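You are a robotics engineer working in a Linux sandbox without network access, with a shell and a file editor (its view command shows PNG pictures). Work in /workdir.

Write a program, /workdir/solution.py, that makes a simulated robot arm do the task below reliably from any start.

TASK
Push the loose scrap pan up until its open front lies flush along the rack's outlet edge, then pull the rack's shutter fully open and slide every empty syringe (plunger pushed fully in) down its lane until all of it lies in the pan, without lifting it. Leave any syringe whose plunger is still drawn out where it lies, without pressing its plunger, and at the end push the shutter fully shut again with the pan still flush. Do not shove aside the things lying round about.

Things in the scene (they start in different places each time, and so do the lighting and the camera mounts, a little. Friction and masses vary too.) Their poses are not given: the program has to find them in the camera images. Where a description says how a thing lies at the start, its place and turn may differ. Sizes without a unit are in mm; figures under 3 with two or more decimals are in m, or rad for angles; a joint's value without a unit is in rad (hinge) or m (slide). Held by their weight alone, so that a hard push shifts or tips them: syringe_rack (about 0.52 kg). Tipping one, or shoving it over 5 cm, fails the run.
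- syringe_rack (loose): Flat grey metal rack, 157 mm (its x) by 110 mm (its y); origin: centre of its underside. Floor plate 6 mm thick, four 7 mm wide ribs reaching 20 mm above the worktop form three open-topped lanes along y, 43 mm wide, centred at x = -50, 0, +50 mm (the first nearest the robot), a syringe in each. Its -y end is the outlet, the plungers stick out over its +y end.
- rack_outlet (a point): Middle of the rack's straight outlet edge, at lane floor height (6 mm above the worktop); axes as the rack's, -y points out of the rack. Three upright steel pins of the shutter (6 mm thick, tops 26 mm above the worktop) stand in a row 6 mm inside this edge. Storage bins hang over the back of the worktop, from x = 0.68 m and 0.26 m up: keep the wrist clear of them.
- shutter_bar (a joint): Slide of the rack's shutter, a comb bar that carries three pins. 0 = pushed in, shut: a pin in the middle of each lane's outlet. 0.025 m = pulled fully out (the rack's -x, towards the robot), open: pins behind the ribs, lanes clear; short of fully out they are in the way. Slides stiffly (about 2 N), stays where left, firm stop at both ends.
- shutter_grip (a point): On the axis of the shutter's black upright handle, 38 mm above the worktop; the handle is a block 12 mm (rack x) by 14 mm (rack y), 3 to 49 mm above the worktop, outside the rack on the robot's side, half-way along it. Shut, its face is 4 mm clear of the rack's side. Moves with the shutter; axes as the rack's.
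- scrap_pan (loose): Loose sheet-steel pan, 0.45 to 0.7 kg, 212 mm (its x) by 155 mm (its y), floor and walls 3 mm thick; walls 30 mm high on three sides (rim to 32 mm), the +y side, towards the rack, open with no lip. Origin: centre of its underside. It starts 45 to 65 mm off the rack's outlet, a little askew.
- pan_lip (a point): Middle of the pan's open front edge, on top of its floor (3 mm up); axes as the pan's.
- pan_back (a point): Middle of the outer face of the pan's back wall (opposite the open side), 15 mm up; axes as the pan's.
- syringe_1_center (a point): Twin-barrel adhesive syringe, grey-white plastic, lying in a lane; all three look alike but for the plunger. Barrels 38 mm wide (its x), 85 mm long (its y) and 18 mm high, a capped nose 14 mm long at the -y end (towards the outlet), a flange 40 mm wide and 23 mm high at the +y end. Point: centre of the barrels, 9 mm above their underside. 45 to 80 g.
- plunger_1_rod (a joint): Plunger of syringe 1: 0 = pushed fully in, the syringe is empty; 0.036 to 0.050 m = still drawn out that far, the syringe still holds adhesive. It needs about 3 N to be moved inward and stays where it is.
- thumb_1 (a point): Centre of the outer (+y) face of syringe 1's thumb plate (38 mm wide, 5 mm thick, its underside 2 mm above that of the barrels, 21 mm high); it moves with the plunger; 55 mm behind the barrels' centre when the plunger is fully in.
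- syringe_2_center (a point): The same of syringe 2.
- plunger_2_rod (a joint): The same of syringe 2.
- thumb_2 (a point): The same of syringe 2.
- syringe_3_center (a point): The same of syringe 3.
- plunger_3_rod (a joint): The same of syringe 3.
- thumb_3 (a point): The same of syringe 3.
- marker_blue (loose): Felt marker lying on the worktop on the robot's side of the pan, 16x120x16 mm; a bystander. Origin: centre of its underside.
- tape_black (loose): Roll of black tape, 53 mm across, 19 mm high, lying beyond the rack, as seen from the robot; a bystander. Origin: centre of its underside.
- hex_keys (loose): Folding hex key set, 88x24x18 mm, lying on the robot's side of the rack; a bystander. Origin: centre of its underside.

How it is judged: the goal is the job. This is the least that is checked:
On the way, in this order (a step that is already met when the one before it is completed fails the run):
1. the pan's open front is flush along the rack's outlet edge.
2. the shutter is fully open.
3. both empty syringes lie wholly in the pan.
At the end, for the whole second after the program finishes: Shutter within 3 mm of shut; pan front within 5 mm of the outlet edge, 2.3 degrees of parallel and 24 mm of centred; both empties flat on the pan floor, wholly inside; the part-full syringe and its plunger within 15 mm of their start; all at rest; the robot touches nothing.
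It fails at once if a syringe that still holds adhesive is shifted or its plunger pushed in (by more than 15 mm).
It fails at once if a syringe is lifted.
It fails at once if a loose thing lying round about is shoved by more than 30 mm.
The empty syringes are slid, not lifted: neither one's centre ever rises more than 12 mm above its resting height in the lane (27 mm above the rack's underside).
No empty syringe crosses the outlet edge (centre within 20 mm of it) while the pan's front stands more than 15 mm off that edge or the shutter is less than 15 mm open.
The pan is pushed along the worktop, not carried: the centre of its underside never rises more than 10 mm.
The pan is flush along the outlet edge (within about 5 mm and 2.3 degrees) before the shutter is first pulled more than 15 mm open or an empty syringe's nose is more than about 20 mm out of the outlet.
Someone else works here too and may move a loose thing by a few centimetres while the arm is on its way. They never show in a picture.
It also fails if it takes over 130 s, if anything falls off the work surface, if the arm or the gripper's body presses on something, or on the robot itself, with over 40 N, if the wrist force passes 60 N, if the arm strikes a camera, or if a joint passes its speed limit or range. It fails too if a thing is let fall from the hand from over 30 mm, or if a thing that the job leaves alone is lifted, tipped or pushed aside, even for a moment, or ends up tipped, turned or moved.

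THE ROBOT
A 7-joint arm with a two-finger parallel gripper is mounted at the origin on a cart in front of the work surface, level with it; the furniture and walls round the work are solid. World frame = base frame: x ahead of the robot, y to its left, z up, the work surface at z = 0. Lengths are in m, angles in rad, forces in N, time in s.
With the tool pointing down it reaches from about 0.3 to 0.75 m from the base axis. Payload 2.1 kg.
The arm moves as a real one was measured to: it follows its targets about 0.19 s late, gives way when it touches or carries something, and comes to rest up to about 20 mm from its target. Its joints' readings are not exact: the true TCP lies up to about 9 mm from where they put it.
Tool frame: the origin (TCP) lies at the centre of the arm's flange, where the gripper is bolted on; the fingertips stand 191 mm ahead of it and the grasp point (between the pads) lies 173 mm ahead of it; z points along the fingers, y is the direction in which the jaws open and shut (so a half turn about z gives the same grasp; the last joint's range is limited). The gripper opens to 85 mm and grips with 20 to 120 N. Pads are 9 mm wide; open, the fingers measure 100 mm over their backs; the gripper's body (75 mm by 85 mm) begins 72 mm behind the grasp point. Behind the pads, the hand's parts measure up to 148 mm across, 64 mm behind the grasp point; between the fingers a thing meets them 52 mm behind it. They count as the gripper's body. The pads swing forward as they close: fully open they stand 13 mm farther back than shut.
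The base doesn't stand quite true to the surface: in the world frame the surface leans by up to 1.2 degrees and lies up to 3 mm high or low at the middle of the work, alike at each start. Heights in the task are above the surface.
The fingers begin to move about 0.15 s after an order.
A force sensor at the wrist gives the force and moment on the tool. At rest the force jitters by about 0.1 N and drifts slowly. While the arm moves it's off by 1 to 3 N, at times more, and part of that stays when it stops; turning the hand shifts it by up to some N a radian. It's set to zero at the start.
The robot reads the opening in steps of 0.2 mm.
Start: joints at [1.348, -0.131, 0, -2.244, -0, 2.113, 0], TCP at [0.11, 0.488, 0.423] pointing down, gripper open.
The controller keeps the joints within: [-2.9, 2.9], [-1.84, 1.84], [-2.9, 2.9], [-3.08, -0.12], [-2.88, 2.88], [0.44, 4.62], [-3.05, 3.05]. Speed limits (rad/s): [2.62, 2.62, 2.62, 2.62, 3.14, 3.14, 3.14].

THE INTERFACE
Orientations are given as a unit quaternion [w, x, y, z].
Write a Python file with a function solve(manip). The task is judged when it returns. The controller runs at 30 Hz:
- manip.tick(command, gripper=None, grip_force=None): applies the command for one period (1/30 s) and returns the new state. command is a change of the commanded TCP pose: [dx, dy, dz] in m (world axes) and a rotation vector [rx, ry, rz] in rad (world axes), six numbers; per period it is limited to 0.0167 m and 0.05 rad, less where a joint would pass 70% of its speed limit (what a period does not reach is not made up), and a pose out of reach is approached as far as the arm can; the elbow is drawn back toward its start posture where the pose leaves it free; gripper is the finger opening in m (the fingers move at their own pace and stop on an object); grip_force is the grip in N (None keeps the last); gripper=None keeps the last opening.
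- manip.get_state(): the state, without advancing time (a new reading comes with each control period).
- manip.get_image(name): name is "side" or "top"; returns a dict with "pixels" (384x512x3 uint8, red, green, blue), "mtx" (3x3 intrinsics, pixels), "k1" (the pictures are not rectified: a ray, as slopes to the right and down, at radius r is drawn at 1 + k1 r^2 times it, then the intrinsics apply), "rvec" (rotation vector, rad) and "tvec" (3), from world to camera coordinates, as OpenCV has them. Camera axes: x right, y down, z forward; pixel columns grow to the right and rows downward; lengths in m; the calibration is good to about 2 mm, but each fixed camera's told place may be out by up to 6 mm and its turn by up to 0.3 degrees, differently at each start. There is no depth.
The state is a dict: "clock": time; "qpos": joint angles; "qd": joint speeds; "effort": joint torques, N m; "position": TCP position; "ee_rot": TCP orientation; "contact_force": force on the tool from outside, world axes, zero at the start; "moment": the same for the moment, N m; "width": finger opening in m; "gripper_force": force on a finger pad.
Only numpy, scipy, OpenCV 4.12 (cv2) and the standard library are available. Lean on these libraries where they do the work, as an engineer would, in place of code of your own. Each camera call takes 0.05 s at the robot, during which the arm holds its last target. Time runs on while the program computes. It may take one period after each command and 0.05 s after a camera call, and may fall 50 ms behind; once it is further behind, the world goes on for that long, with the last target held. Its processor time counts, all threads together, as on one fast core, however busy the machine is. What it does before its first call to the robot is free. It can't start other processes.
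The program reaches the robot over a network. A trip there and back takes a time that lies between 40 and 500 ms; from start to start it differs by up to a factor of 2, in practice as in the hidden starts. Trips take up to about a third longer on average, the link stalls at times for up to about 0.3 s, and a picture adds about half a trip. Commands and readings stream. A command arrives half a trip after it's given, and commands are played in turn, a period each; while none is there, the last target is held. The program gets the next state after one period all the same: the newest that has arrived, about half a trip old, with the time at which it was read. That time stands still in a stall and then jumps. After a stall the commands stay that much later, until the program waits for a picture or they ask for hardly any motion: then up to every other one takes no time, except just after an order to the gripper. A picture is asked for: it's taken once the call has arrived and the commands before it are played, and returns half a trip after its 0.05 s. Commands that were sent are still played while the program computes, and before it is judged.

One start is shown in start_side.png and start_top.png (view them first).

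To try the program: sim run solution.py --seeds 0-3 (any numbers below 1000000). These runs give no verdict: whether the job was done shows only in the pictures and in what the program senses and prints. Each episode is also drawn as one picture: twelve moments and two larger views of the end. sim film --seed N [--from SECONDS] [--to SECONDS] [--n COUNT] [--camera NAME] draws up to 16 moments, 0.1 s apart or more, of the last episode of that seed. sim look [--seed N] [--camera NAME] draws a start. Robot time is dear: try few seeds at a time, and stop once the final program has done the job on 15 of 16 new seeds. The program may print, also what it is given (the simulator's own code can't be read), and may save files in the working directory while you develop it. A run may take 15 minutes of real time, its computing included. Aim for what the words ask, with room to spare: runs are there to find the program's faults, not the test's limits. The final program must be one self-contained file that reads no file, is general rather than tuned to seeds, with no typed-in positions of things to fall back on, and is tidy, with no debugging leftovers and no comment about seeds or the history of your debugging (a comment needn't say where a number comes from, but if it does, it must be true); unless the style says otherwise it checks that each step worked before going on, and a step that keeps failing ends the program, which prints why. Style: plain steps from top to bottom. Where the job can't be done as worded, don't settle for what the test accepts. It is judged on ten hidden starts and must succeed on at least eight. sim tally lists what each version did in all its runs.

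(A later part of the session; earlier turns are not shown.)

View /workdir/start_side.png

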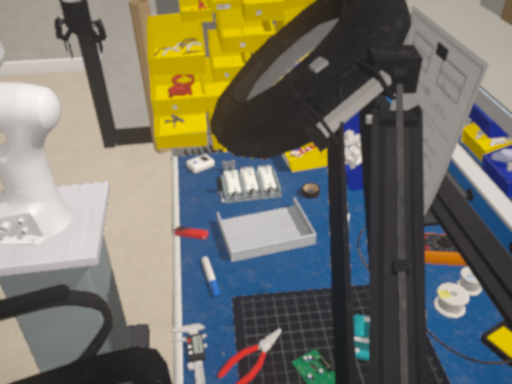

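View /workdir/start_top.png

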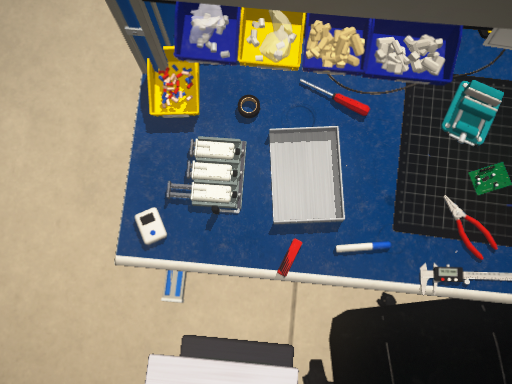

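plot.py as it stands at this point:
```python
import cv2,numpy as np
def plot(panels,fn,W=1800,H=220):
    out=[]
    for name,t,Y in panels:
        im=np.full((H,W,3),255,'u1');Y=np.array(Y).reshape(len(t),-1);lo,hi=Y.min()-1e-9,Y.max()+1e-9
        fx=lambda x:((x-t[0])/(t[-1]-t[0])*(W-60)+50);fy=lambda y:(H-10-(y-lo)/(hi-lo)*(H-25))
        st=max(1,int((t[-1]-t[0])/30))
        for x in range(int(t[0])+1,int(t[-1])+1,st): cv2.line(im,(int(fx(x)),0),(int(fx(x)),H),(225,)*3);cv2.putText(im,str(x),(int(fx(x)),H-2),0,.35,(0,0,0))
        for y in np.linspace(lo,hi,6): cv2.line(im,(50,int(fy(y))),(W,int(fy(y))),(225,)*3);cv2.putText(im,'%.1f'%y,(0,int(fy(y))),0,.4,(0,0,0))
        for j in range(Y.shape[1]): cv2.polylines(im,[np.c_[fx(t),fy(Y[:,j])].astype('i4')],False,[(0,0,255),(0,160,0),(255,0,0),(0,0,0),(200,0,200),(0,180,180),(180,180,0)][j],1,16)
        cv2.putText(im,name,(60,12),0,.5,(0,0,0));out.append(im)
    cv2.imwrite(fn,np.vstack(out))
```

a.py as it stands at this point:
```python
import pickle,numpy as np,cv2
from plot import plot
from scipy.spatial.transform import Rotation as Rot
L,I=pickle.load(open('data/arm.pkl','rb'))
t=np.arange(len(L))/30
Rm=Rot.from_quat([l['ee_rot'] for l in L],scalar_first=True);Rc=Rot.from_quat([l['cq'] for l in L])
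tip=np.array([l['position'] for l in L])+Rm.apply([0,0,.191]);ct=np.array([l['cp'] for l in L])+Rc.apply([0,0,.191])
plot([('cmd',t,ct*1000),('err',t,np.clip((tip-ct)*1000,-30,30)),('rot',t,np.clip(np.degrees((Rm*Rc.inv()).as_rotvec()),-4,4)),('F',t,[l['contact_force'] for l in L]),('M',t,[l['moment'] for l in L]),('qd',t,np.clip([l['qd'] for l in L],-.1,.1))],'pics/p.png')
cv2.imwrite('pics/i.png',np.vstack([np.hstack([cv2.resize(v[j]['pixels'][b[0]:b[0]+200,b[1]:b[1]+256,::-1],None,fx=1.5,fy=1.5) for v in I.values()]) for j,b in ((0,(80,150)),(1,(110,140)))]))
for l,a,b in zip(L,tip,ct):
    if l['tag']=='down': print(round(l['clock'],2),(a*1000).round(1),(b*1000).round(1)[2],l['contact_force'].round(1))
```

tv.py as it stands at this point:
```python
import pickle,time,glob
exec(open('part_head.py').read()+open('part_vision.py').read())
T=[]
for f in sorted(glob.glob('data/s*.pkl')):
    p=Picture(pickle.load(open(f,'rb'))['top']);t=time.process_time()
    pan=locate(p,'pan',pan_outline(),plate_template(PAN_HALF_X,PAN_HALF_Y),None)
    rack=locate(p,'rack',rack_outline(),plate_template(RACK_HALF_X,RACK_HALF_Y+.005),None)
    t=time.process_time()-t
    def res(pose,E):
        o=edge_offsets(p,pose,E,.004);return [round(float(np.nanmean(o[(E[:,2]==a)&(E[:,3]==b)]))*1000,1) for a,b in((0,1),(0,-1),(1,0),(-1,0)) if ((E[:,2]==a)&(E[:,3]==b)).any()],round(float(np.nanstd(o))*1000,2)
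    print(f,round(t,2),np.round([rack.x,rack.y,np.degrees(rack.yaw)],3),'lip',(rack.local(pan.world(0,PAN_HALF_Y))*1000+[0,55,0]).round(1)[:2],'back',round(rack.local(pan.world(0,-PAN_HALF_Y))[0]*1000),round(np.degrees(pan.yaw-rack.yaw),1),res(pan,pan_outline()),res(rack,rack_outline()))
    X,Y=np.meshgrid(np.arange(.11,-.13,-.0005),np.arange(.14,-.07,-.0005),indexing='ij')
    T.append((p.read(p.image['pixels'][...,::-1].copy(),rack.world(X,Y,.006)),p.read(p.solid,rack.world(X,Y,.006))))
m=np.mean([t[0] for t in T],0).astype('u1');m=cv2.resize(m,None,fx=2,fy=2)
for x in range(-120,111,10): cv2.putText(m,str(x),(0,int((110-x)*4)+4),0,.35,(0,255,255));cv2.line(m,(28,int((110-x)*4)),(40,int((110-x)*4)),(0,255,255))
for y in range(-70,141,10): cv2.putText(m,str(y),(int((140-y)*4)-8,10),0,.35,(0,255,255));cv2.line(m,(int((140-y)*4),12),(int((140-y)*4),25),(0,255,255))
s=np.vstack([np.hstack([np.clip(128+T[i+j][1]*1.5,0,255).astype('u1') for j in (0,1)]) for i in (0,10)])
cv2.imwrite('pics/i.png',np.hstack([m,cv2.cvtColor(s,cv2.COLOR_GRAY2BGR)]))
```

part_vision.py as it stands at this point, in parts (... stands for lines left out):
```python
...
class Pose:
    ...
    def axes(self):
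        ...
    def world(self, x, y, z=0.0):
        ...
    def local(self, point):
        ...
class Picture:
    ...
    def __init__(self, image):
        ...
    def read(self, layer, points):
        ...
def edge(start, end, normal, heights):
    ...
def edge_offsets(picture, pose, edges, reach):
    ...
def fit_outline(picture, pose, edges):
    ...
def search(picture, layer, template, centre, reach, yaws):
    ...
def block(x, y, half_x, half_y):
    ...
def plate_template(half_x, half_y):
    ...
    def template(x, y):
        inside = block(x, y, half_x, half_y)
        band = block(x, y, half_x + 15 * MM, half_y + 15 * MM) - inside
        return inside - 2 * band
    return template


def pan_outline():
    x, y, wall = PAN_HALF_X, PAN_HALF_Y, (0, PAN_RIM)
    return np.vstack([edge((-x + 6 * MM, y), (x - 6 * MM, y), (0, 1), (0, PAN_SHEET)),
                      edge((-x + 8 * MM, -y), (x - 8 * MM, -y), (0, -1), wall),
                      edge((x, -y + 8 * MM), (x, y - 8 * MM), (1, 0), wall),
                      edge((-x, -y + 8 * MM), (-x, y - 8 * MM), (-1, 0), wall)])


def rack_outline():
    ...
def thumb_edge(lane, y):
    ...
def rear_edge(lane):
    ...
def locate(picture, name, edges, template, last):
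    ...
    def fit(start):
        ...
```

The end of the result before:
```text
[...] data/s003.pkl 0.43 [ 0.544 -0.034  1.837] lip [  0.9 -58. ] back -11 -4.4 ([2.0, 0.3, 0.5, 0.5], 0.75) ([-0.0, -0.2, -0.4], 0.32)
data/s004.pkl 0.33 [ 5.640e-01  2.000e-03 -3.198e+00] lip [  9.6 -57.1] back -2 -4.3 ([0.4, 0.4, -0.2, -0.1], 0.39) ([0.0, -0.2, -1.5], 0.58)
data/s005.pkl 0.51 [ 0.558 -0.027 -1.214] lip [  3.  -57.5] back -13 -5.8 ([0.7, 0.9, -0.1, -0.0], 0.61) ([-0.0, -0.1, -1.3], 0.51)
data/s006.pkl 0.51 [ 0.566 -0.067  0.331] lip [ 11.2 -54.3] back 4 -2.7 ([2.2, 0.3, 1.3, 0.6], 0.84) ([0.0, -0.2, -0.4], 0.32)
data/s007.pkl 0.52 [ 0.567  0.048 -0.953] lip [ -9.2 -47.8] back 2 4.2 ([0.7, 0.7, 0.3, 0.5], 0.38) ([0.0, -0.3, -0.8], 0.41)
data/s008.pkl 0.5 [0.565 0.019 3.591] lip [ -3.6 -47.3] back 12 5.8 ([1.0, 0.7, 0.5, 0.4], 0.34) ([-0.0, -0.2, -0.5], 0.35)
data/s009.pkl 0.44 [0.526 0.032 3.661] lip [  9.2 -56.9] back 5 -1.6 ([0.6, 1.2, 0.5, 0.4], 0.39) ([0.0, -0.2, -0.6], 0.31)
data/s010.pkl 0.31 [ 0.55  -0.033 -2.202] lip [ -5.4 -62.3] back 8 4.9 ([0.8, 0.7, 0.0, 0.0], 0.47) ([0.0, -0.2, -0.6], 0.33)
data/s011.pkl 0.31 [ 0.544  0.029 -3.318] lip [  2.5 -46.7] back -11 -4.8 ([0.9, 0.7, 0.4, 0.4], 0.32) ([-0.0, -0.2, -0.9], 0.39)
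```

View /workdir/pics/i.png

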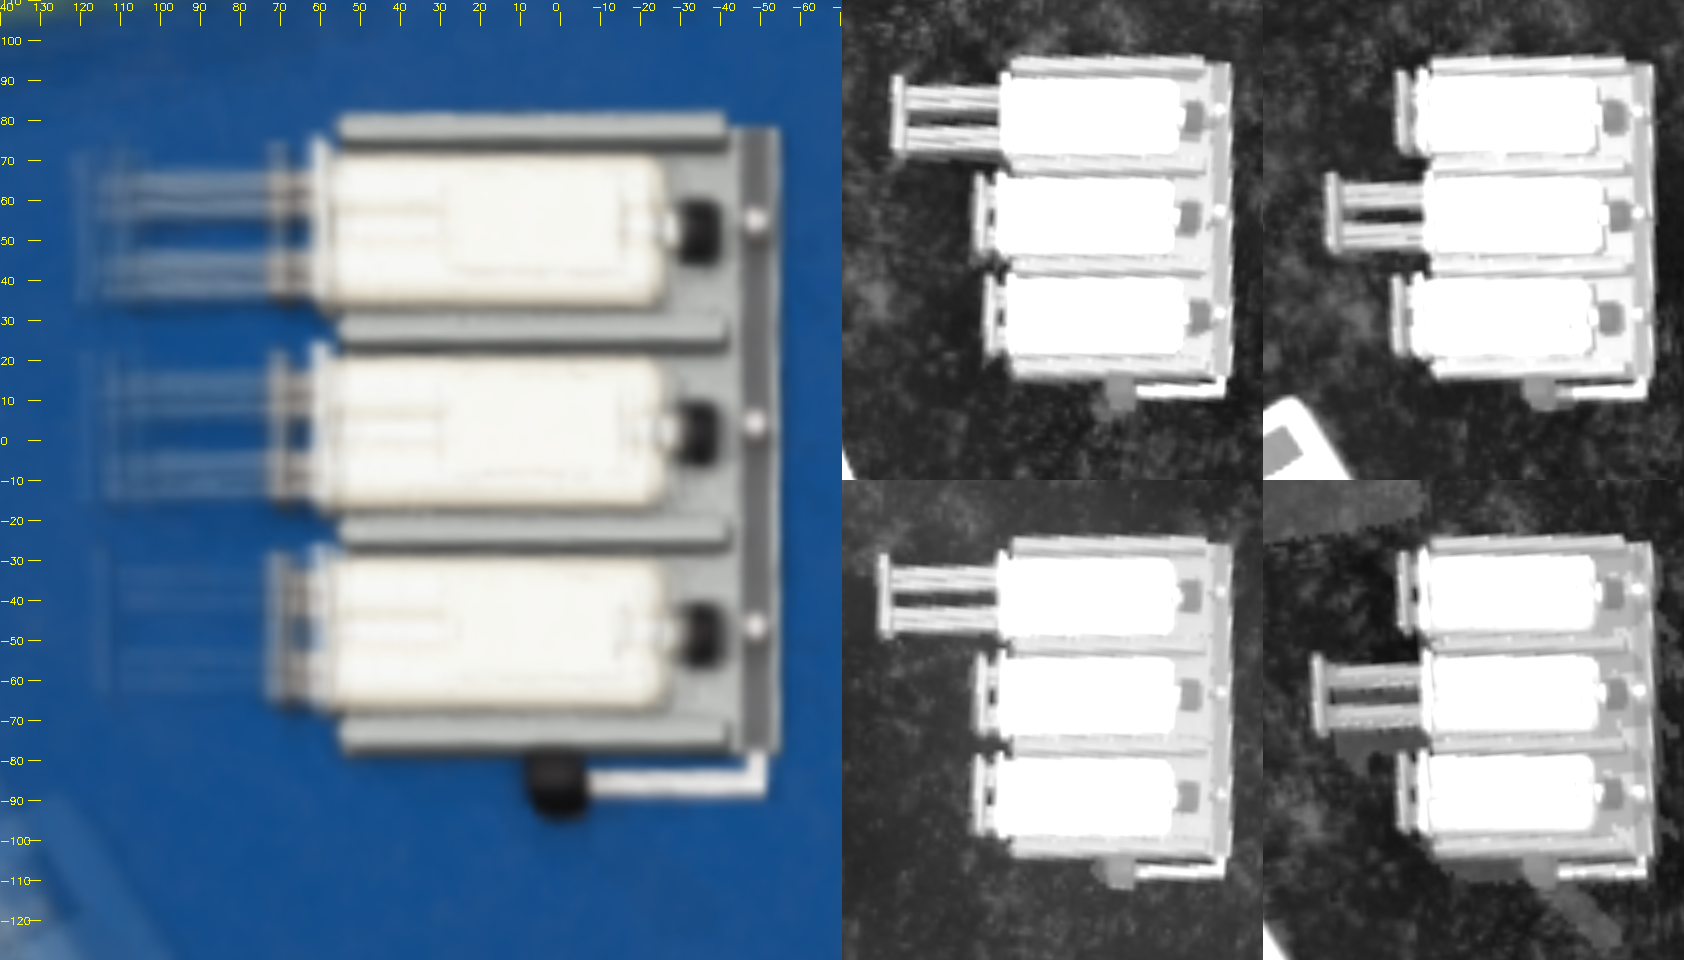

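```bash
cd /workdir; cat > part_arm.py <<'E'
# ---------------------------------------------------------------- moving

RATE = 30
LINKS = ((0, 0.333, 0), (0, 0, -1), (0, 0.316, 1), (0.0825, 0, 1),  # modified DH: a, d, sin(alpha)
         (-0.0825, 0.384, -1), (0, 0, 1), (0.088, 0.107, 1))
# Approximate servo model, without the third joint, which the controller keeps near zero.
JOINT_STIFFNESS = np.array([40, 30, 25, 35, 25, 10.0])
TOOL_STIFFNESS = np.array([750, 750, 750, 15, 15, 15.0])
JOINT_FRICTION = np.array([0.9, 1.4, 1.2, 0.5, 0.5, 0.45])
SERVO_LAG = 0.19
OPEN, SHUT = 0.085, 0.0
FINGER_LENGTH = {OPEN: 0.178, SHUT: 0.191}
SENSOR_TO_FLANGE = 0.107
DOWN = Rotation.from_matrix([[0, -1, 0], [-1, 0, 0], [0, 0, -1]])  # the wrist's bulge faces the robot


def jacobian(joints):
    """Flange twist per joint speed, without the third joint."""
    frame, origins, axes = np.eye(4), [], []
    for (a, d, sa), angle in zip(LINKS, joints):
        ca, c, s = 1 - abs(sa), np.cos(angle), np.sin(angle)
        frame = frame @ [[c, -s, 0, a], [s * ca, c * ca, -sa, -sa * d], [s * sa, c * sa, ca, ca * d], [0, 0, 0, 1]]
        origins.append(frame[:3, 3])
        axes.append(frame[:3, 2])
    return np.delete(np.hstack([np.cross(axes, frame[:3, 3] - origins), axes]).T, 2, axis=1)


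def twist(start, end):
    """Shift and rotation vector from one (position, rotation) to another."""
    return np.r_[end[0] - start[0], (end[1] * start[1].inv()).as_rotvec()]


class Arm:
    """Fingertip control through a late, sticky arm.

    A hand pose is six numbers: the point between the fingertips, then yaw, tilt and lean
    (about z, x and y; all zero: fingers down, jaws along x). Joint friction is fed forward,
    and what error remains is integrated away.
    """

    def __init__(self, manip):
        self.manip = manip
        self.opening = OPEN
        self.state = manip.get_state()
        self.sent = (self.state["position"], Rotation.from_quat(self.state["ee_rot"], scalar_first=True))
        self.target = self.hand()
        self.trim = np.zeros(6)
        self.sliding = np.zeros(6)  # the way each joint last moved, -1 to 1
        self.aim = self.flange(self.target)
        manip.get_image("top")
        trip = np.clip(manip.get_state()["clock"] - self.state["clock"] - 0.05, 0.04, 0.55)
        self.delay = int((1.15 * trip + SERVO_LAG) * RATE)  # periods until a command shows in the state
        self.history = deque([(self.target, self.trim)] * (self.delay + 9), maxlen=self.delay + 9)

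    def flange(self, hand):
        rotation = Rotation.from_euler("ZXY", hand[3:]) * DOWN
        return hand[:3] - rotation.apply([0, 0, FINGER_LENGTH[self.opening]]), rotation

    def hand(self):
        """The hand pose as the arm reads it."""
        rotation = Rotation.from_quat(self.state["ee_rot"], scalar_first=True)
        tip = self.state["position"] + rotation.apply([0, 0, FINGER_LENGTH[self.opening]])
        return np.r_[tip, (rotation * DOWN.inv()).as_euler("ZXY")]

    def set_opening(self, opening):
        """Open or shut the fingers; their tips stay where they are meant to be."""
        self.opening = opening

    def resistance(self, direction):
        """Force against a movement of the fingertips; sideways it is read from the quieter moment."""
        if abs(direction[2]) > 0.7:
            return -self.state["contact_force"] @ direction
        lever = self.aim[1].apply([0, 0, SENSOR_TO_FLANGE + FINGER_LENGTH[self.opening]])
        axis = np.cross(lever, direction)
        return -self.state["moment"] @ axis / (axis @ axis)

    def tick(self, target):
        self.target = target
        self.history.append((target, self.trim))
        self.update_trim()
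        aim = self.flange(target + self.trim)
        jac = jacobian(self.state["qpos"])
        turn = np.linalg.solve(jac, twist(self.aim, aim))
        self.aim = aim
        self.sliding += (np.sign(turn) - self.sliding) * np.minimum(np.abs(turn) / 0.003, 0.3)
        stiffness = np.diag(JOINT_STIFFNESS) + jac.T @ np.diag(TOOL_STIFFNESS) @ jac
        lead = jac @ np.linalg.solve(stiffness, JOINT_FRICTION * self.sliding)
        command = twist(self.sent, (aim[0] + lead[:3], Rotation.from_rotvec(lead[3:]) * aim[1]))
        command /= max(1, np.linalg.norm(command[:3]) / 0.016, np.linalg.norm(command[3:]) / 0.048)
        self.sent = (self.sent[0] + command[:3], Rotation.from_rotvec(command[3:]) * self.sent[1])
        self.state = self.manip.tick(command, self.opening)

    def update_trim(self):
        """Integrate the error from the nearest target that the late reading may belong to."""
        targets = np.array([target for target, _ in self.history])[:max(9, self.delay // 2 + 9)]
        travel = np.abs(targets[-1] - targets[0])
        if travel[:3].max() > 45 * MM or travel[3:].max() > 0.1:
            return
        errors = targets - self.hand()
        error = errors[np.linalg.norm(errors[:, :3], axis=1).argmin()]
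        error -= self.trim - self.history[8][1]  # the part that is already on its way
        error -= np.clip(error, -TRIM_DEAD_BAND, TRIM_DEAD_BAND)
        self.trim = np.clip(self.trim + TRIM_GAIN * error / RATE, -TRIM_LIMIT, TRIM_LIMIT)

    def move(self, target, speed=0.25, stop=lambda: False):
        """Go straight to a hand pose. Returns False if stop() cut the move short."""
        start = self.target
        length = max(np.linalg.norm((target - start)[:3]), np.linalg.norm((target - start)[3:]) * speed / 1.1)
        ramp = min(0.2 + 1.2 * speed, np.sqrt(length / speed * (0.2 + 1.2 * speed)))
        times = np.arange(0.5, (length / speed + ramp) * RATE + 1) / RATE
        pace = np.minimum(np.minimum(times, times[::-1]), ramp + 1e-6)
        for share in np.cumsum(pace) / pace.sum():
            self.tick(start + share * (target - start))
            if stop():
                return False
        return True

    def settle(self, tolerance, patience=2.0, stop=lambda: False):
        """Hold the target until the fingertips are read to be there. Returns False if stop() came first."""
        for count in range(self.delay + int(patience * RATE)):
            self.tick(self.target)
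            if stop():
                return False
            if count >= self.delay and np.linalg.norm((self.target - self.hand())[:3]) < tolerance:
                break
        return True

    def picture(self):
        image = self.manip.get_image("top")
        self.history.extend([(self.target, self.trim)] * self.delay)
        self.state = self.manip.get_state()
        return Picture(image)


TRIM_GAIN = np.array([2.5, 2.5, 2.5, 2.0, 1.0, 1.0])
TRIM_DEAD_BAND = np.array([0.3 * MM] * 3 + [0.002, 0.005, 0.005])
TRIM_LIMIT = np.array([25 * MM] * 3 + [0.06] * 3)
E
cat > t_arm.py <<'E'

import pickle
def solve(manip):
    global JOINT_FRICTION
    cv2.setNumThreads(1)
    arm=Arm(manip);L=[];print(arm.delay)
    t0=arm.tick
    def tick(t):
        t0(t);L.append((t,arm.hand(),arm.trim,arm.sliding.copy(),arm.state))
    arm.tick=tick
    def go(p,v,tol=.0015):
        c=arm.state['clock'];arm.move(np.array(p),v);c1=arm.state['clock']
        if tol:arm.settle(tol)
        print(p,round(c1-c,1),round(arm.state['clock']-c1,1),((arm.hand()-arm.target)*1000).round(1))
    F=JOINT_FRICTION.copy()
    for k in (1,0):
        JOINT_FRICTION=F*k
        arm.set_opening(OPEN)
        go([.56,-.28,.13,0,.43,0],.3,0)
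        go([.56,-.28,.08,0,.43,0],.06)
        go([.56,-.22,.08,0,.43,0],.02)
        go([.56,-.21,.08,0,.43,0],.01,.0006)
        arm.set_opening(SHUT)
        go([.5,.05,.13,0,0,0],.25,0)
        go([.5,.05,.09,0,0,0],.06)
        go([.46,.05,.09,0,0,0],.012,.0006)
        go([.6,.12,.13,0,-.26,-.26],.25,0)
        go([.6,.12,.08,0,-.26,-.26],.06)
        go([.6,-.04,.08,0,-.26,-.26],.04)
    pickle.dump((L,arm.delay),open('/workdir/data/arm2.pkl','wb'))
E
cat part_head.py part_vision.py part_arm.py t_arm.py > probe3.py; sim run probe3.py --seeds 0
cat > d.py <<'E'
import pickle,numpy as np,sys
from plot import plot
L,d=pickle.load(open(sys.argv[1],'rb'))[:2]
T=np.array([l[0] for l in L]);H=np.array([l[1] for l in L]);t=np.arange(len(L))/30
E=[]
for i in range(len(L)):
    e=H[i]-T[max(0,i-d-10):i+1];E.append(e[np.linalg.norm(e[:,:3],axis=1).argmin()])
E=np.array(E)
plot([('target',t,T[:,:3]*1000),('err',t,np.clip(E[:,:3]*1000,-10,10)),('rot',t,np.clip(np.degrees(E[:,3:]),-2.5,2.5)),('trim',t,np.array([l[2][:3] for l in L])*1000),('M/.3',t,np.array([l[4]['moment'] for l in L])/.3),('F',t,[l[4]['contact_force'] for l in L])],'pics/p.png')
E
python3 d.py data/arm2.pkl
```

View /workdir/pics/p.png

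```text
seed 0: ran (71.07 s)
  peaks (forces smoothed over 0.04 s; joint_speed as a share of its limit): {'wrist_N': 1.6, 'joint_speed': 0.59}
  printed:
    20
    [0.56, -0.28, 0.13, 0, 0.43, 0] 4.1 0.0 [-56.4  81.7  11.7 376.3 -77.2 -27.6]
    [0.56, -0.28, 0.08, 0, 0.43, 0] 1.1 2.2 [-0.7 -0.  -1.2  5.2 -3.4  7.1]
    [0.56, -0.22, 0.08, 0, 0.43, 0] 3.3 2.7 [-0.8 -0.5  1.4  2.7 -2.5  0.9]
    [0.56, -0.21, 0.08, 0, 0.43, 0] 1.2 2.5 [-0.2 -0.5 -0.2 -1.3 -1.4  3.9]
    [0.5, 0.05, 0.13, 0, 0, 0] 1.5 0.0 [  36.6 -120.3  -14.3    1.   206.    24.6]
    [0.5, 0.05, 0.09, 0, 0, 0] 1.1 2.5 [ 0.4 -1.   2.9  2.8 -6.5  4.3]
    [0.46, 0.05, 0.09, 0, 0, 0] 3.6 0.9 [ 0.4  0.1  0.4 -0.9 -4.4  2.9]
    [0.6, 0.12, 0.13, 0, -0.26, -0.26] 1.1 0.0 [-118.7  -61.8  -30.3   -1.6  207.7  217.4]
    [0.6, 0.12, 0.08, 0, -0.26, -0.26] 1.2 1.0 [-0.1 -1.  -0.7 -1.2 -4.2  7.5]
    [0.6, -0.04, 0.08, 0, -0.26, -0.26] 4.3 0.7 [-0.8  1.1  0.3  1.1 -3.5  0.9]
    [0.56, -0.28, 0.13, 0, 0.43, 0] 1.4 0.0 [  20.7  149.6  -42.9  -29.7 -440.9 -163. ]
    [0.56, -0.28, 0.08, 0, 0.43, 0] 1.1 2.6 [ 3.8 -0.5 -2.9 -1.4 19.1  0.9]
    [0.56, -0.22, 0.08, 0, 0.43, 0] 3.3 1.2 [-1.  -1.  -0.2  2.7 -4.8 -3.8]
    [0.56, -0.21, 0.08, 0, 0.43, 0] 1.2 0.7 [ 0.1  0.2 -0.1 -0.7 -4.5 -3.6]
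    [0.5, 0.05, 0.13, 0, 0, 0] 1.6 0.0 [ 27.6 -74.1  -4.6  -6.8 156.    8.4]
    [0.5, 0.05, 0.09, 0, 0, 0] 1.0 2.6 [-2.2 -0.6  1.  -5.7 -1.3  2.2]
    [0.46, 0.05, 0.09, 0, 0, 0] 3.6 2.6 [  0.4  -1.2   0.2   5.8 -10.4   4.2]
    [0.6, 0.12, 0.13, 0, -0.26, -0.26] 1.2 0.0 [-101.1  -49.3  -18.3    0.3  164.8  159.5]
    [0.6, 0.12, 0.08, 0, -0.26, -0.26] 1.1 2.7 [  2.4  -1.2   0.9   3.  -13.8  -0.7]
    [0.6, -0.04, 0.08, 0, -0.26, -0.26] 4.3 1.8 [-0.4  1.3  0.3 -0.2 -2.8 -1.3]
seed 0 drawn, picture: /workdir/pics/film_14_0.png
1 run
```

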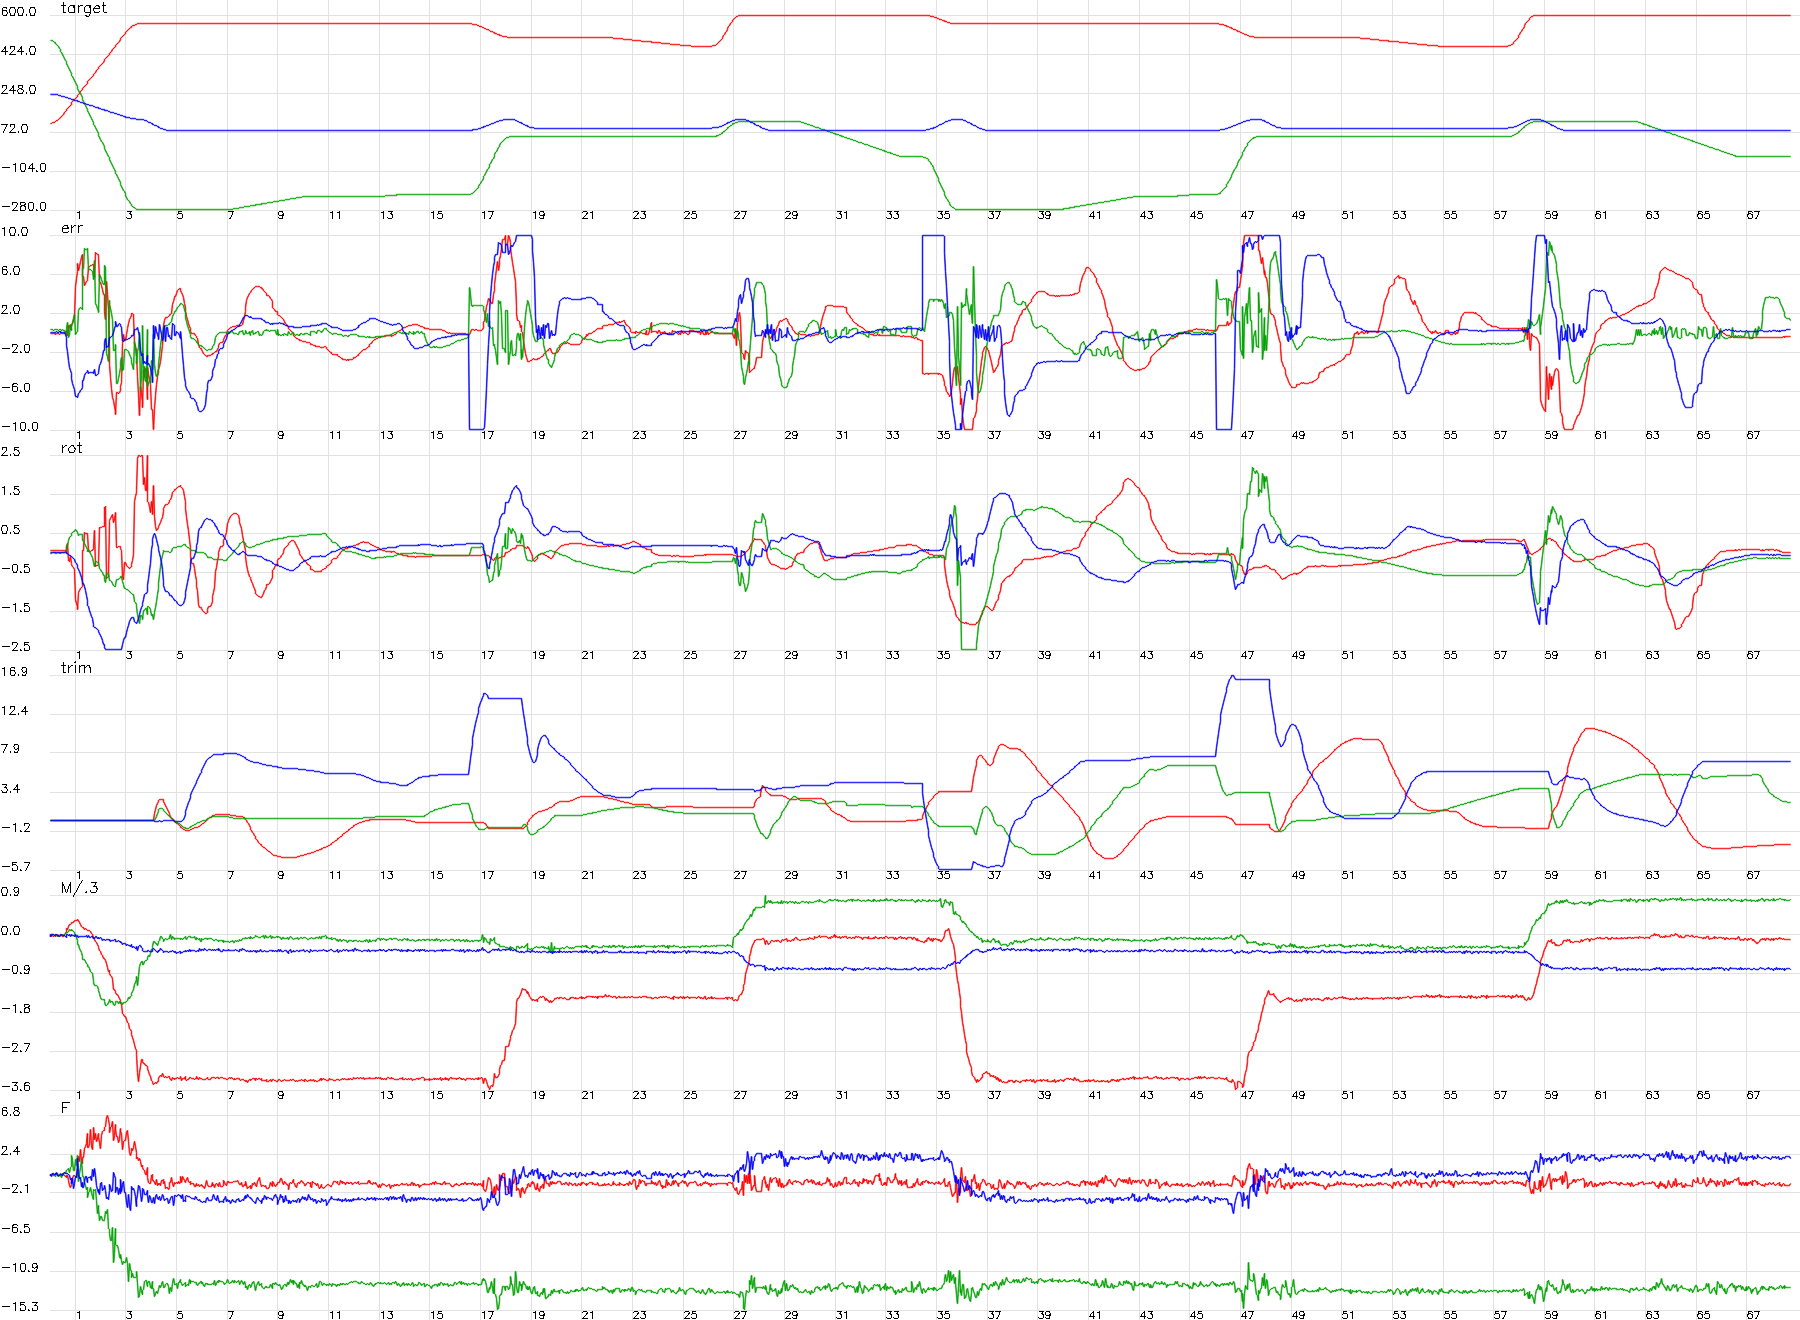

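```bash
cd /workdir; python3 - <<'E'
s=open('part_arm.py').read()
s=s[:s.index('\n\nTRIM_GAIN =')]
s=s.replace("SERVO_LAG = 0.19\n","""SERVO_LAG = 0.19
TRIM_GAIN = np.array([2.5, 2.5, 2.5, 1.0, 0.7, 0.7])
TRIM_DEAD_BAND = np.array([0.3 * MM] * 3 + [0.002, 0.005, 0.005])
TRIM_LIMIT = np.array([25 * MM] * 3 + [0.06] * 3)
""").replace("0.5, 0.5, 0.45]","0.5, 0.5, 0.4]")
s=s.replace('''        """Open or shut the fingers; their tips stay where they are meant to be."""
        self.opening = opening
''','''        """Open or shut the fingers, which moves their tips along the hand."""
        growth = FINGER_LENGTH[opening] - FINGER_LENGTH[self.opening]
        shift = np.r_[self.aim[1].apply([0, 0, growth]), 0, 0, 0]
        self.opening = opening
        self.target = self.target + shift
        self.history.extend([(target + shift, trim) for target, trim in self.history])
''')
s=s.replace('''    def picture(self):''','''    def force_over(self, direction, limit):
        """A test of whether the resistance has grown by more than a limit from what it is now."""
        readings = []
        for _ in range(3):
            self.tick(self.target)
            readings.append(self.resistance(direction))
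        return lambda: self.resistance(direction) > np.mean(readings) + limit

    def feel(self, direction, reach, speed, force):
        """Advance until the fingertips meet something. Returns the hand pose there, or None."""
        touching = self.force_over(direction, force)
        poses = [self.hand()]

        def stop():
            poses.append(self.hand())
            return touching()

        if self.move(shifted(self.target, reach * direction), speed, stop) and self.settle(3 * MM, 0, stop):
            return None
        return (poses[-1] + poses[-2]) / 2

    def picture(self):''')
s=s.replace('''class Arm:''','''def shifted(hand, shift):
    return np.r_[hand[:3] + shift, hand[3:]]


class Arm:''')
open('part_arm.py','w').write(s+"\n\n")
E
cat >> part_vision.py <<'E'


def find_cap(picture, rack, lane):
    """Rack y of the black nose cap of the syringe that is in, or has come out of, a lane."""
    x, y = np.meshgrid(LANES[lane] + np.arange(-24, 25) * MM, np.arange(-204, -14) * MM, indexing="ij")
    view = cv2.blur(picture.read(picture.brightness, rack.world(x, y, 15 * MM)), (7, 9))
    darkest, _, (j, i), _ = cv2.minMaxLoc(view[4:-4, 4:-4])
    if darkest > 0.4 * np.median(view):
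        raise StepFailed(f"the nose of syringe {lane + 1} is not to be seen")
    return y[i + 4, j + 4]


def outermost_solid(picture, points, places):
    """The place at which the mat begins for good, along rows of points that lead away from a thing."""
    profile = np.median(picture.read(picture.solid, points), axis=0)
    solid = np.flatnonzero(profile[:-1] > 0)
    if len(solid) == 0 or profile[-1] > 0:
        raise StepFailed("the mat round the rack is hidden")
    last = solid[-1]
    return np.interp(0, -profile[last:last + 2], places[last:last + 2])


def find_thumb(picture, rack, lane):
    """Rack y of the face of a thumb plate behind the rack."""
    y = np.arange(50, 135, 0.5) * MM
    x = LANES[lane] + np.arange(-14, 15, 2)[:, None] * MM
    return outermost_solid(picture, rack.world(x, y, THUMB_Z[1]), y)


def find_shutter_arm(picture, rack):
    """Rack x of the outer edge of the arm that joins the shutter's bar to its handle."""
    x = np.arange(-76, -122, -0.5) * MM
    y = np.arange(-44, -12, 2)[:, None] * MM
    return outermost_solid(picture, rack.world(x, y, RACK_FLOOR), x)


class Scene:
    """What the last picture showed."""

    def __init__(self, picture):
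        self.picture = picture
        self.pan = locate(picture, "pan", pan_outline(), plate_template(PAN_HALF_X, PAN_HALF_Y), None)
        self.rack = locate(picture, "rack", rack_outline(), RACK_TEMPLATE, None)
        self.shut_arm = find_shutter_arm(picture, self.rack)
        self.thumbs = {lane: find_thumb(picture, self.rack, lane) for lane in range(3)}  # those in the rack
        self.empties = [lane for lane, thumb in self.thumbs.items()
                        if thumb - find_cap(picture, self.rack, lane) < CAP_TO_THUMB + 18 * MM]

    def update(self, picture):
        self.picture = picture
        self.pan = locate(picture, "pan", pan_outline(), plate_template(PAN_HALF_X, PAN_HALF_Y), self.pan)
        rear = [thumb_edge(lane, self.thumbs[lane]) if lane in self.thumbs else rear_edge(lane) for lane in range(3)]
        self.rack = locate(picture, "rack", np.vstack([rack_outline(), *rear]), RACK_TEMPLATE, self.rack)

    def pan_point(self, x, y):
        """A point of the pan in the rack's frame."""
        return self.rack.local(self.pan.world(x, y))

    @property
    def gap(self):
        return -RACK_HALF_Y - self.pan_point(0, PAN_HALF_Y)[1]

    @property
    def skew(self):
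        return self.pan.yaw - self.rack.yaw

    def pan_is_flush(self, gap=3 * MM, skew=np.radians(1.5)):
        return self.gap < gap and abs(self.skew) < skew and abs(self.pan_point(0, PAN_HALF_Y)[0]) < 19 * MM

    def shutter(self):
        """How far the shutter stands open."""
        return self.shut_arm - find_shutter_arm(self.picture, self.rack)

    def depth_in_pan(self, lane):
        """How far an empty syringe's thumb plate lies inside the pan's front edge."""
        return self.pan_point(LANES[lane], PAN_HALF_Y)[1] - find_cap(self.picture, self.rack, lane) - CAP_TO_THUMB


E
sed -i 's/^def pan_outline/RACK_TEMPLATE = plate_template(RACK_HALF_X, RACK_HALF_Y + 5 * MM)\n\n\ndef pan_outline/' part_vision.py
cat > part_job.py <<'E'
# ---------------------------------------------------------------- the job

UP = np.array([0, 0, 1.0])
CLEAR = 75 * MM             # fingertip height for travelling
FINGER_HALF_WIDTH = 4.5 * MM
FINGER_THICKNESS = 7.5 * MM
FINGER_SPREAD = 46 * MM     # open: from the middle of the hand to the middle of a finger
PAN_SLANT = (0.43, 0.0)     # tilt and lean that keep the arm out of the camera's view of the pan
LANE_SLANT = (-0.26, -0.26)  # the same for the rack; the lean keeps the wrist away from the bins
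UPRIGHT = (0.0, 0.0)
TRIES = 3


class Job:
    def __init__(self, manip):
        self.arm = Arm(manip)
        self.scene = Scene(self.arm.picture())
        self.offset = np.zeros(3)  # arm reading minus camera position

    def look(self):
        self.scene.update(self.arm.picture())

    def hand_at(self, frame, x, y, z, slant):
        """Hand pose, square to a thing, with the fingertips' lowest corner z above the worktop."""
        corner = FINGER_HALF_WIDTH * abs(np.sin(slant[0])) + FINGER_THICKNESS * abs(np.sin(slant[1]))
        return np.r_[frame.world(x, y, z + corner) + self.offset, frame.yaw, slant]

    def calibrate(self, expected, felt, direction):
        """Correct the offset along a direction in which a contact was felt."""
        self.offset += ((felt - expected)[:3] @ direction) * direction

    def at_clear_height(self, hand):
        return np.r_[hand[:2], CLEAR + self.offset[2], hand[3:]]

    def rise(self):
        self.arm.move(self.at_clear_height(self.arm.target), 0.15)

    def hover(self, hand):
        self.arm.move(self.at_clear_height(hand), 0.3)

    def land(self, hand):
        """Lower the fingertips to a pose from above. If they meet something, rise and return False."""
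        self.hover(hand)
        self.arm.settle(4 * MM)
        blocked = self.arm.force_over(-UP, 6)
        if self.arm.move(hand, 0.05, blocked) and self.arm.settle(2.5 * MM, 1.5, blocked):
            return True
        self.rise()
        return False

    def touch_down(self, hand):
        """Feel for the surface on which a hand pose should stand, and correct heights by it."""
        self.hover(hand)
        self.arm.move(shifted(hand, 28 * MM * UP), 0.1)
        self.arm.settle(5 * MM, 1)
        felt = self.arm.feel(-UP, 50 * MM, 0.02, 4)
        found = felt is not None and abs(felt[2] - hand[2]) < 18 * MM
        if found:
            self.calibrate(hand, felt, UP)
        self.rise()
        return found

    def find_pan_floor(self):
        for _ in range(TRIES):
            if self.touch_down(self.hand_at(self.scene.pan, 0, 0, PAN_SHEET, PAN_SLANT)):
                return
            self.look_from_behind_pan()
        raise StepFailed("the pan's floor could not be felt")

    def find_worktop_behind_rack(self):
        for _ in range(TRIES):
            self.look_from_behind_rack()
            if self.touch_down(self.hand_at(self.scene.rack, 0, 145 * MM, 0, LANE_SLANT)):
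                return
        raise StepFailed("the worktop behind the rack could not be felt")

    def look_from_behind_pan(self):
        self.arm.set_opening(OPEN)
        self.hover(self.hand_at(self.scene.pan, 0, -PAN_HALF_Y - 30 * MM, 0, PAN_SLANT))
        self.look()

    def look_from_behind_rack(self):
        self.arm.set_opening(SHUT)
        self.hover(self.hand_at(self.scene.rack, 0, 155 * MM, 0, LANE_SLANT))
        self.look()

    def dock_pan(self):
        for _ in range(TRIES + 2):
            self.look_from_behind_pan()
            if self.scene.pan_is_flush():
                return
            aside = self.scene.pan_point(0, -30 * MM)[0]
            if abs(aside) > 14 * MM:
                self.push_pan_sideways(-aside)
            elif self.push_pan_up():
                return
        raise StepFailed("the pan could not be pushed flush with the rack")

    def push_pan_sideways(self, distance):
        """Push a side wall from within, level with the pan's centre of mass."""
        arm, pan, side = self.arm, self.scene.pan, np.sign(distance)
        direction = side * pan.axes[0]
        contact = self.hand_at(pan, side * (PAN_HALF_X - PAN_SHEET - 50 * MM), -8 * MM, 16 * MM, PAN_SLANT)
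        if not self.land(shifted(contact, -22 * MM * direction)):
            return
        felt = arm.feel(direction, 45 * MM, 0.014, 0.8)
        if felt is not None:
            self.calibrate(contact, felt, direction)
            arm.move(shifted(felt, abs(distance) * direction), 0.025)
            arm.settle(3 * MM, 1)
            arm.move(shifted(arm.target, -8 * MM * direction), 0.05)
        self.rise()

    def push_pan_up(self):
        """Push the back wall with both fingers, which squares the pan, and check on the way."""
        arm, scene = self.arm, self.scene
        rack = scene.rack
        ahead = rack.axes[1]
        finger_lead = FINGER_HALF_WIDTH * np.cos(PAN_SLANT[0])
        docked_y = -RACK_HALF_Y - 2 * PAN_HALF_Y - finger_lead
        # A hand set towards the corner that lags turns the pan sooner.
        bias = np.clip(-0.15 * scene.skew, -20 * MM, 20 * MM)
        x, wall_y, _ = scene.pan_point(bias, -PAN_HALF_Y)
        contact_y = wall_y - FINGER_SPREAD * abs(np.tan(scene.skew)) - finger_lead
        contact = self.hand_at(rack, x, contact_y, 23 * MM, PAN_SLANT)  # above anything lying there
        if not self.land(shifted(contact, -24 * MM * ahead)):
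            return False
        felt = arm.feel(ahead, 48 * MM, np.clip((docked_y - contact_y) / 2, 0.006, 0.02), 0.8)
        if felt is not None:
            self.calibrate(contact, felt, ahead)
            arm.move(self.hand_at(rack, bias, max(contact_y, docked_y - 7 * MM), 18 * MM, PAN_SLANT), 0.02)
            arm.settle(1.5 * MM, 1)
            for _ in range(TRIES + 1):
                self.look()
                if scene.pan_is_flush(1.2 * MM, np.radians(0.8)) or scene.gap > 20 * MM:
                    break
                turn = np.clip(-scene.skew, -0.03, 0.03)
                slack = FINGER_SPREAD * abs(scene.skew + turn)
                to_go = scene.gap - bias * scene.skew + slack + 0.7 * MM
                done = (arm.hand() - arm.target)[:3] @ ahead
                arm.move(arm.target + np.r_[(to_go + done) * ahead, turn, 0, 0], 0.008)
                arm.settle(1 * MM, 1)
            else:
                self.look()
            arm.move(shifted(arm.target, -8 * MM * ahead), 0.05)
        self.rise()
        return felt is not None and scene.pan_is_flush()

    def keep_pan_docked(self):
        if not self.scene.pan_is_flush():
            self.dock_pan()
            self.look_from_behind_rack()

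    def set_shutter(self, goal):
        for attempt in range(TRIES + 1):
            self.keep_pan_docked()
            opening = self.scene.shutter()
            if abs(opening - goal) < 1.5 * MM:
                return
            if attempt < TRIES:
                self.push_handle(opening, goal)
                self.look_from_behind_rack()
        raise StepFailed(f"the shutter stays {opening / MM:.0f} mm open instead of {goal / MM:.0f} mm")

    def push_handle(self, opening, goal):
        """Push the shutter's handle with the shut fingers until the slide is at its stop."""
        arm, rack = self.arm, self.scene.rack
        side = 1 if goal == 0 else -1
        direction = side * rack.axes[0]
        x = HANDLE_X - opening - side * (HANDLE_HALF_X + FINGER_THICKNESS)
        contact = self.hand_at(rack, x, 0, 35 * MM, UPRIGHT)
        if not self.land(shifted(contact, -20 * MM * direction)):
            return
        travel = abs(goal - opening) + 1.2 * MM
        felt = arm.feel(direction, 42 * MM, np.clip(travel / 2, 0.005, 0.013), 0.8)
        if felt is not None:
            self.calibrate(contact, felt, direction)
            end = shifted(contact, ((felt - contact)[:3] @ direction + travel) * direction)

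            def arrived():
                return (end - arm.hand())[:3] @ direction < 0.4 * MM

            arm.move(end, 0.012, arrived) and arm.settle(0, 2, arrived)
            arm.move(shifted(arm.target, -8 * MM * direction), 0.05)
        self.rise()

    def slide_syringe(self, lane):
        for _ in range(TRIES):
            self.set_shutter(SHUTTER_TRAVEL)
            self.push_thumb_plate(lane)
            self.scene.thumbs.pop(lane, None)
            self.look_from_behind_rack()
            if self.scene.depth_in_pan(lane) > 6 * MM:
                return
        raise StepFailed(f"syringe {lane + 1} would not slide into the pan")

    def push_thumb_plate(self, lane):
        """Run the shut fingers down a lane: slowly past the shutter's pins, then on into the pan."""
        arm, rack = self.arm, self.scene.rack
        direction = -rack.axes[1]

        def hand(thumb_y):
            return self.hand_at(rack, LANES[lane], thumb_y + FINGER_HALF_WIDTH, 14 * MM, LANE_SLANT)

        if not self.land(hand(self.scene.thumbs.get(lane, 72 * MM) + 16 * MM)):
            return
        jammed = arm.force_over(direction, 2.5)
        (arm.move(hand(38 * MM), 0.022, jammed) and arm.move(hand(-RACK_HALF_Y - 19 * MM), 0.045, jammed)
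         and arm.settle(3 * MM, 1, jammed))
        arm.move(shifted(arm.hand(), -6 * MM * direction), 0.08)
        self.rise()


def solve(manip):
    cv2.setNumThreads(1)
    try:
        job = Job(manip)
        job.find_pan_floor()
        job.dock_pan()
        job.find_worktop_behind_rack()
        job.set_shutter(SHUTTER_TRAVEL)
        for lane in job.scene.empties:
            job.slide_syringe(lane)
        job.set_shutter(0)
    except StepFailed as reason:
        print(f"Stopped: {reason}.")
E
cat > dev.py <<'E'

import pickle as _pk, os as _os, time as _tm
_solve=solve
def solve(manip):
    L=[];P=[];cur={}
    def wrap(cls,name,after):
        f=getattr(cls,name)
        def g(self,*a,**k):
            r=f(self,*a,**k);after(self,r,*a);return r
        setattr(cls,name,g)
    def clk(): return '%5.1f'%manip.get_state()['clock']
    wrap(Arm,'tick',lambda s,r,t:(L.append((t,s.hand(),s.trim,0,s.state)),cur.update(d=s.delay)))
    def seen(s,r,p):
        P.append((p.image,manip.get_state()['clock']))
        cur.setdefault('r0',s.rack)
        try: sh='%.1f'%(s.shutter()*1e3)
        except StepFailed: sh='?'
        dp=[]
        for l in s.empties:
            try: dp.append(round(s.depth_in_pan(l)*1e3))
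            except StepFailed: dp.append('?')
        r0=cur['r0']
        print(clk(),'look gap %.1f skew %.2f lat %.1f | rack d %.1f %.1f %.2f | sh'%(s.gap*1e3,np.degrees(s.skew),s.pan_point(0,PAN_HALF_Y)[0]*1e3,(s.rack.x-r0.x)*1e3,(s.rack.y-r0.y)*1e3,np.degrees(s.rack.yaw-r0.yaw)),sh,dp,s.empties if len(P)==1 else '',np.round([s.rack.x,s.rack.y],3) if len(P)==1 else '')
    wrap(Scene,'update',seen);wrap(Scene,'__init__',seen)
    wrap(Job,'calibrate',lambda s,r,*a:print(clk(),'  offset',(s.offset*1e3).round(1)))
    wrap(Job,'land',lambda s,r,*a:r or print(clk(),'  LAND BLOCKED'))
    wrap(Arm,'feel',lambda s,r,*a:r is None and print(clk(),'  FELT NOTHING'))
    try: _solve(manip)
    finally:
        k='%d_%d'%(P[0][0]['tvec'][0]*-1e6,P[0][0]['tvec'][1]*1e4) if P else 'x'
        print(clk(),'end delay',cur.get('d'),'log',k);_pk.dump((L,cur.get('d'),P),open(f'/workdir/data/r{k}.pkl','wb'))
E
cat > build.sh <<'E'
cat part_head.py part_vision.py part_arm.py part_job.py > solution.py; cat solution.py dev.py > trial.py
E
sh build.sh; python3 - <<'E'
import pickle,glob
from solution import *
for f in sorted(glob.glob('data/s*.pkl')):
    p=Picture(pickle.load(open(f,'rb'))['top']);s=Scene(p);r=s.rack;s.update(p)
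    print(s.empties,round(s.shut_arm*1e3,1),[(round(t*1e3),round((t-find_cap(p,s.rack,l))*1e3)) for l,t in s.thumbs.items()],round((s.rack.y-r.y)*1e3,2))
E
sim run trial.py --seeds 0
```

```text
[0, 1] -89.2 [(67, 106), (72, 105), (113, 149)] -0.01
[0, 2] -89.9 [(73, 107), (105, 143), (71, 106)] 0.0
[0, 1] -90.3 [(71, 106), (72, 107), (115, 150)] -0.01
[0, 1] -90.0 [(68, 106), (71, 106), (121, 156)] -0.0
[1, 2] -88.6 [(115, 152), (71, 105), (72, 105)] 0.02
[0, 2] -88.5 [(74, 107), (112, 144), (71, 106)] -0.04
[0, 1] -90.1 [(68, 106), (73, 106), (106, 143)] -0.0
[0, 1] -90.7 [(70, 106), (69, 105), (110, 144)] -0.0
[0, 2] -90.2 [(70, 106), (119, 153), (71, 105)] 0.01
[0, 1] -89.9 [(71, 107), (69, 107), (110, 145)] 0.0
[0, 1] -89.4 [(74, 107), (73, 107), (120, 155)] 0.01
[0, 2] -89.4 [(70, 106), (112, 150), (70, 106)] -0.0
seed 0: ran (97.31 s, 1.72 s of it while the program computed)
  peaks (forces smoothed over 0.04 s; joint_speed as a share of its limit): {'wrist_N': 11.43, 'joint_speed': 0.68}
  printed:
      1.4 look gap 46.5 skew 3.35 lat 1.6 | rack d 0.0 0.0 0.00 | sh 0.0 [-176, -170] [0, 2] [0.547 0.056]
      9.1   offset [0. 0. 2.]
     11.8 look gap 46.5 skew 3.37 lat 1.6 | rack d -0.0 -0.0 -0.01 | sh -0.0 [-177, -170]  
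     17.6   offset [-0.3 -5.4  2. ]
     21.8 look gap 9.9 skew -1.46 lat 4.9 | rack d -0.0 -0.0 -0.01 | sh -0.0 [-136, -137]  
     25.6 look gap 0.3 skew 0.36 lat 1.5 | rack d -0.1 0.2 -0.38 | sh 0.0 [-128, -125]  
     29.6 look gap 1.1 skew -0.13 lat 2.0 | rack d -0.2 0.2 -0.25 | sh -0.0 [-129, -126]  
     33.9   offset [-0.3 -5.4 -1. ]
     42.8   offset [ 1.2 -5.5 -1. ]
     48.1 look gap 1.7 skew -0.36 lat 26.1 | rack d -26.1 1.7 0.60 | sh -0.2 [-128, -128]  
     50.9 look gap 1.5 skew -0.29 lat 26.2 | rack d -26.0 1.7 0.48 | sh -0.2 [-128, -128]  
     57.9   offset [-0.9 -5.3 -1. ]
     62.3 look gap 3.0 skew -1.41 lat 4.2 | rack d -26.0 1.7 0.50 | sh -0.2 [-129, -130]  
     72.4   offset [-0.8 -2.1 -1. ]
     75.5 look gap 1.6 skew -0.63 lat 3.7 | rack d -26.0 1.7 0.35 | sh -0.2 [-128, -128]  
     78.7 look gap 1.0 skew -0.31 lat 3.7 | rack d -26.0 1.8 0.16 | sh -0.1 [-128, -127]  
     82.7 look gap 1.6 skew -0.66 lat 4.3 | rack d -26.1 1.9 0.21 | sh -0.3 [-129, -128]  
     90.4   offset [ 1.4 -2.2 -1. ]
    Stopped: the rack is not to be seen.
     95.6 end delay 20 log 47570_5429
seed 0 drawn, picture: /workdir/pics/film_15_0.png
1 run
```

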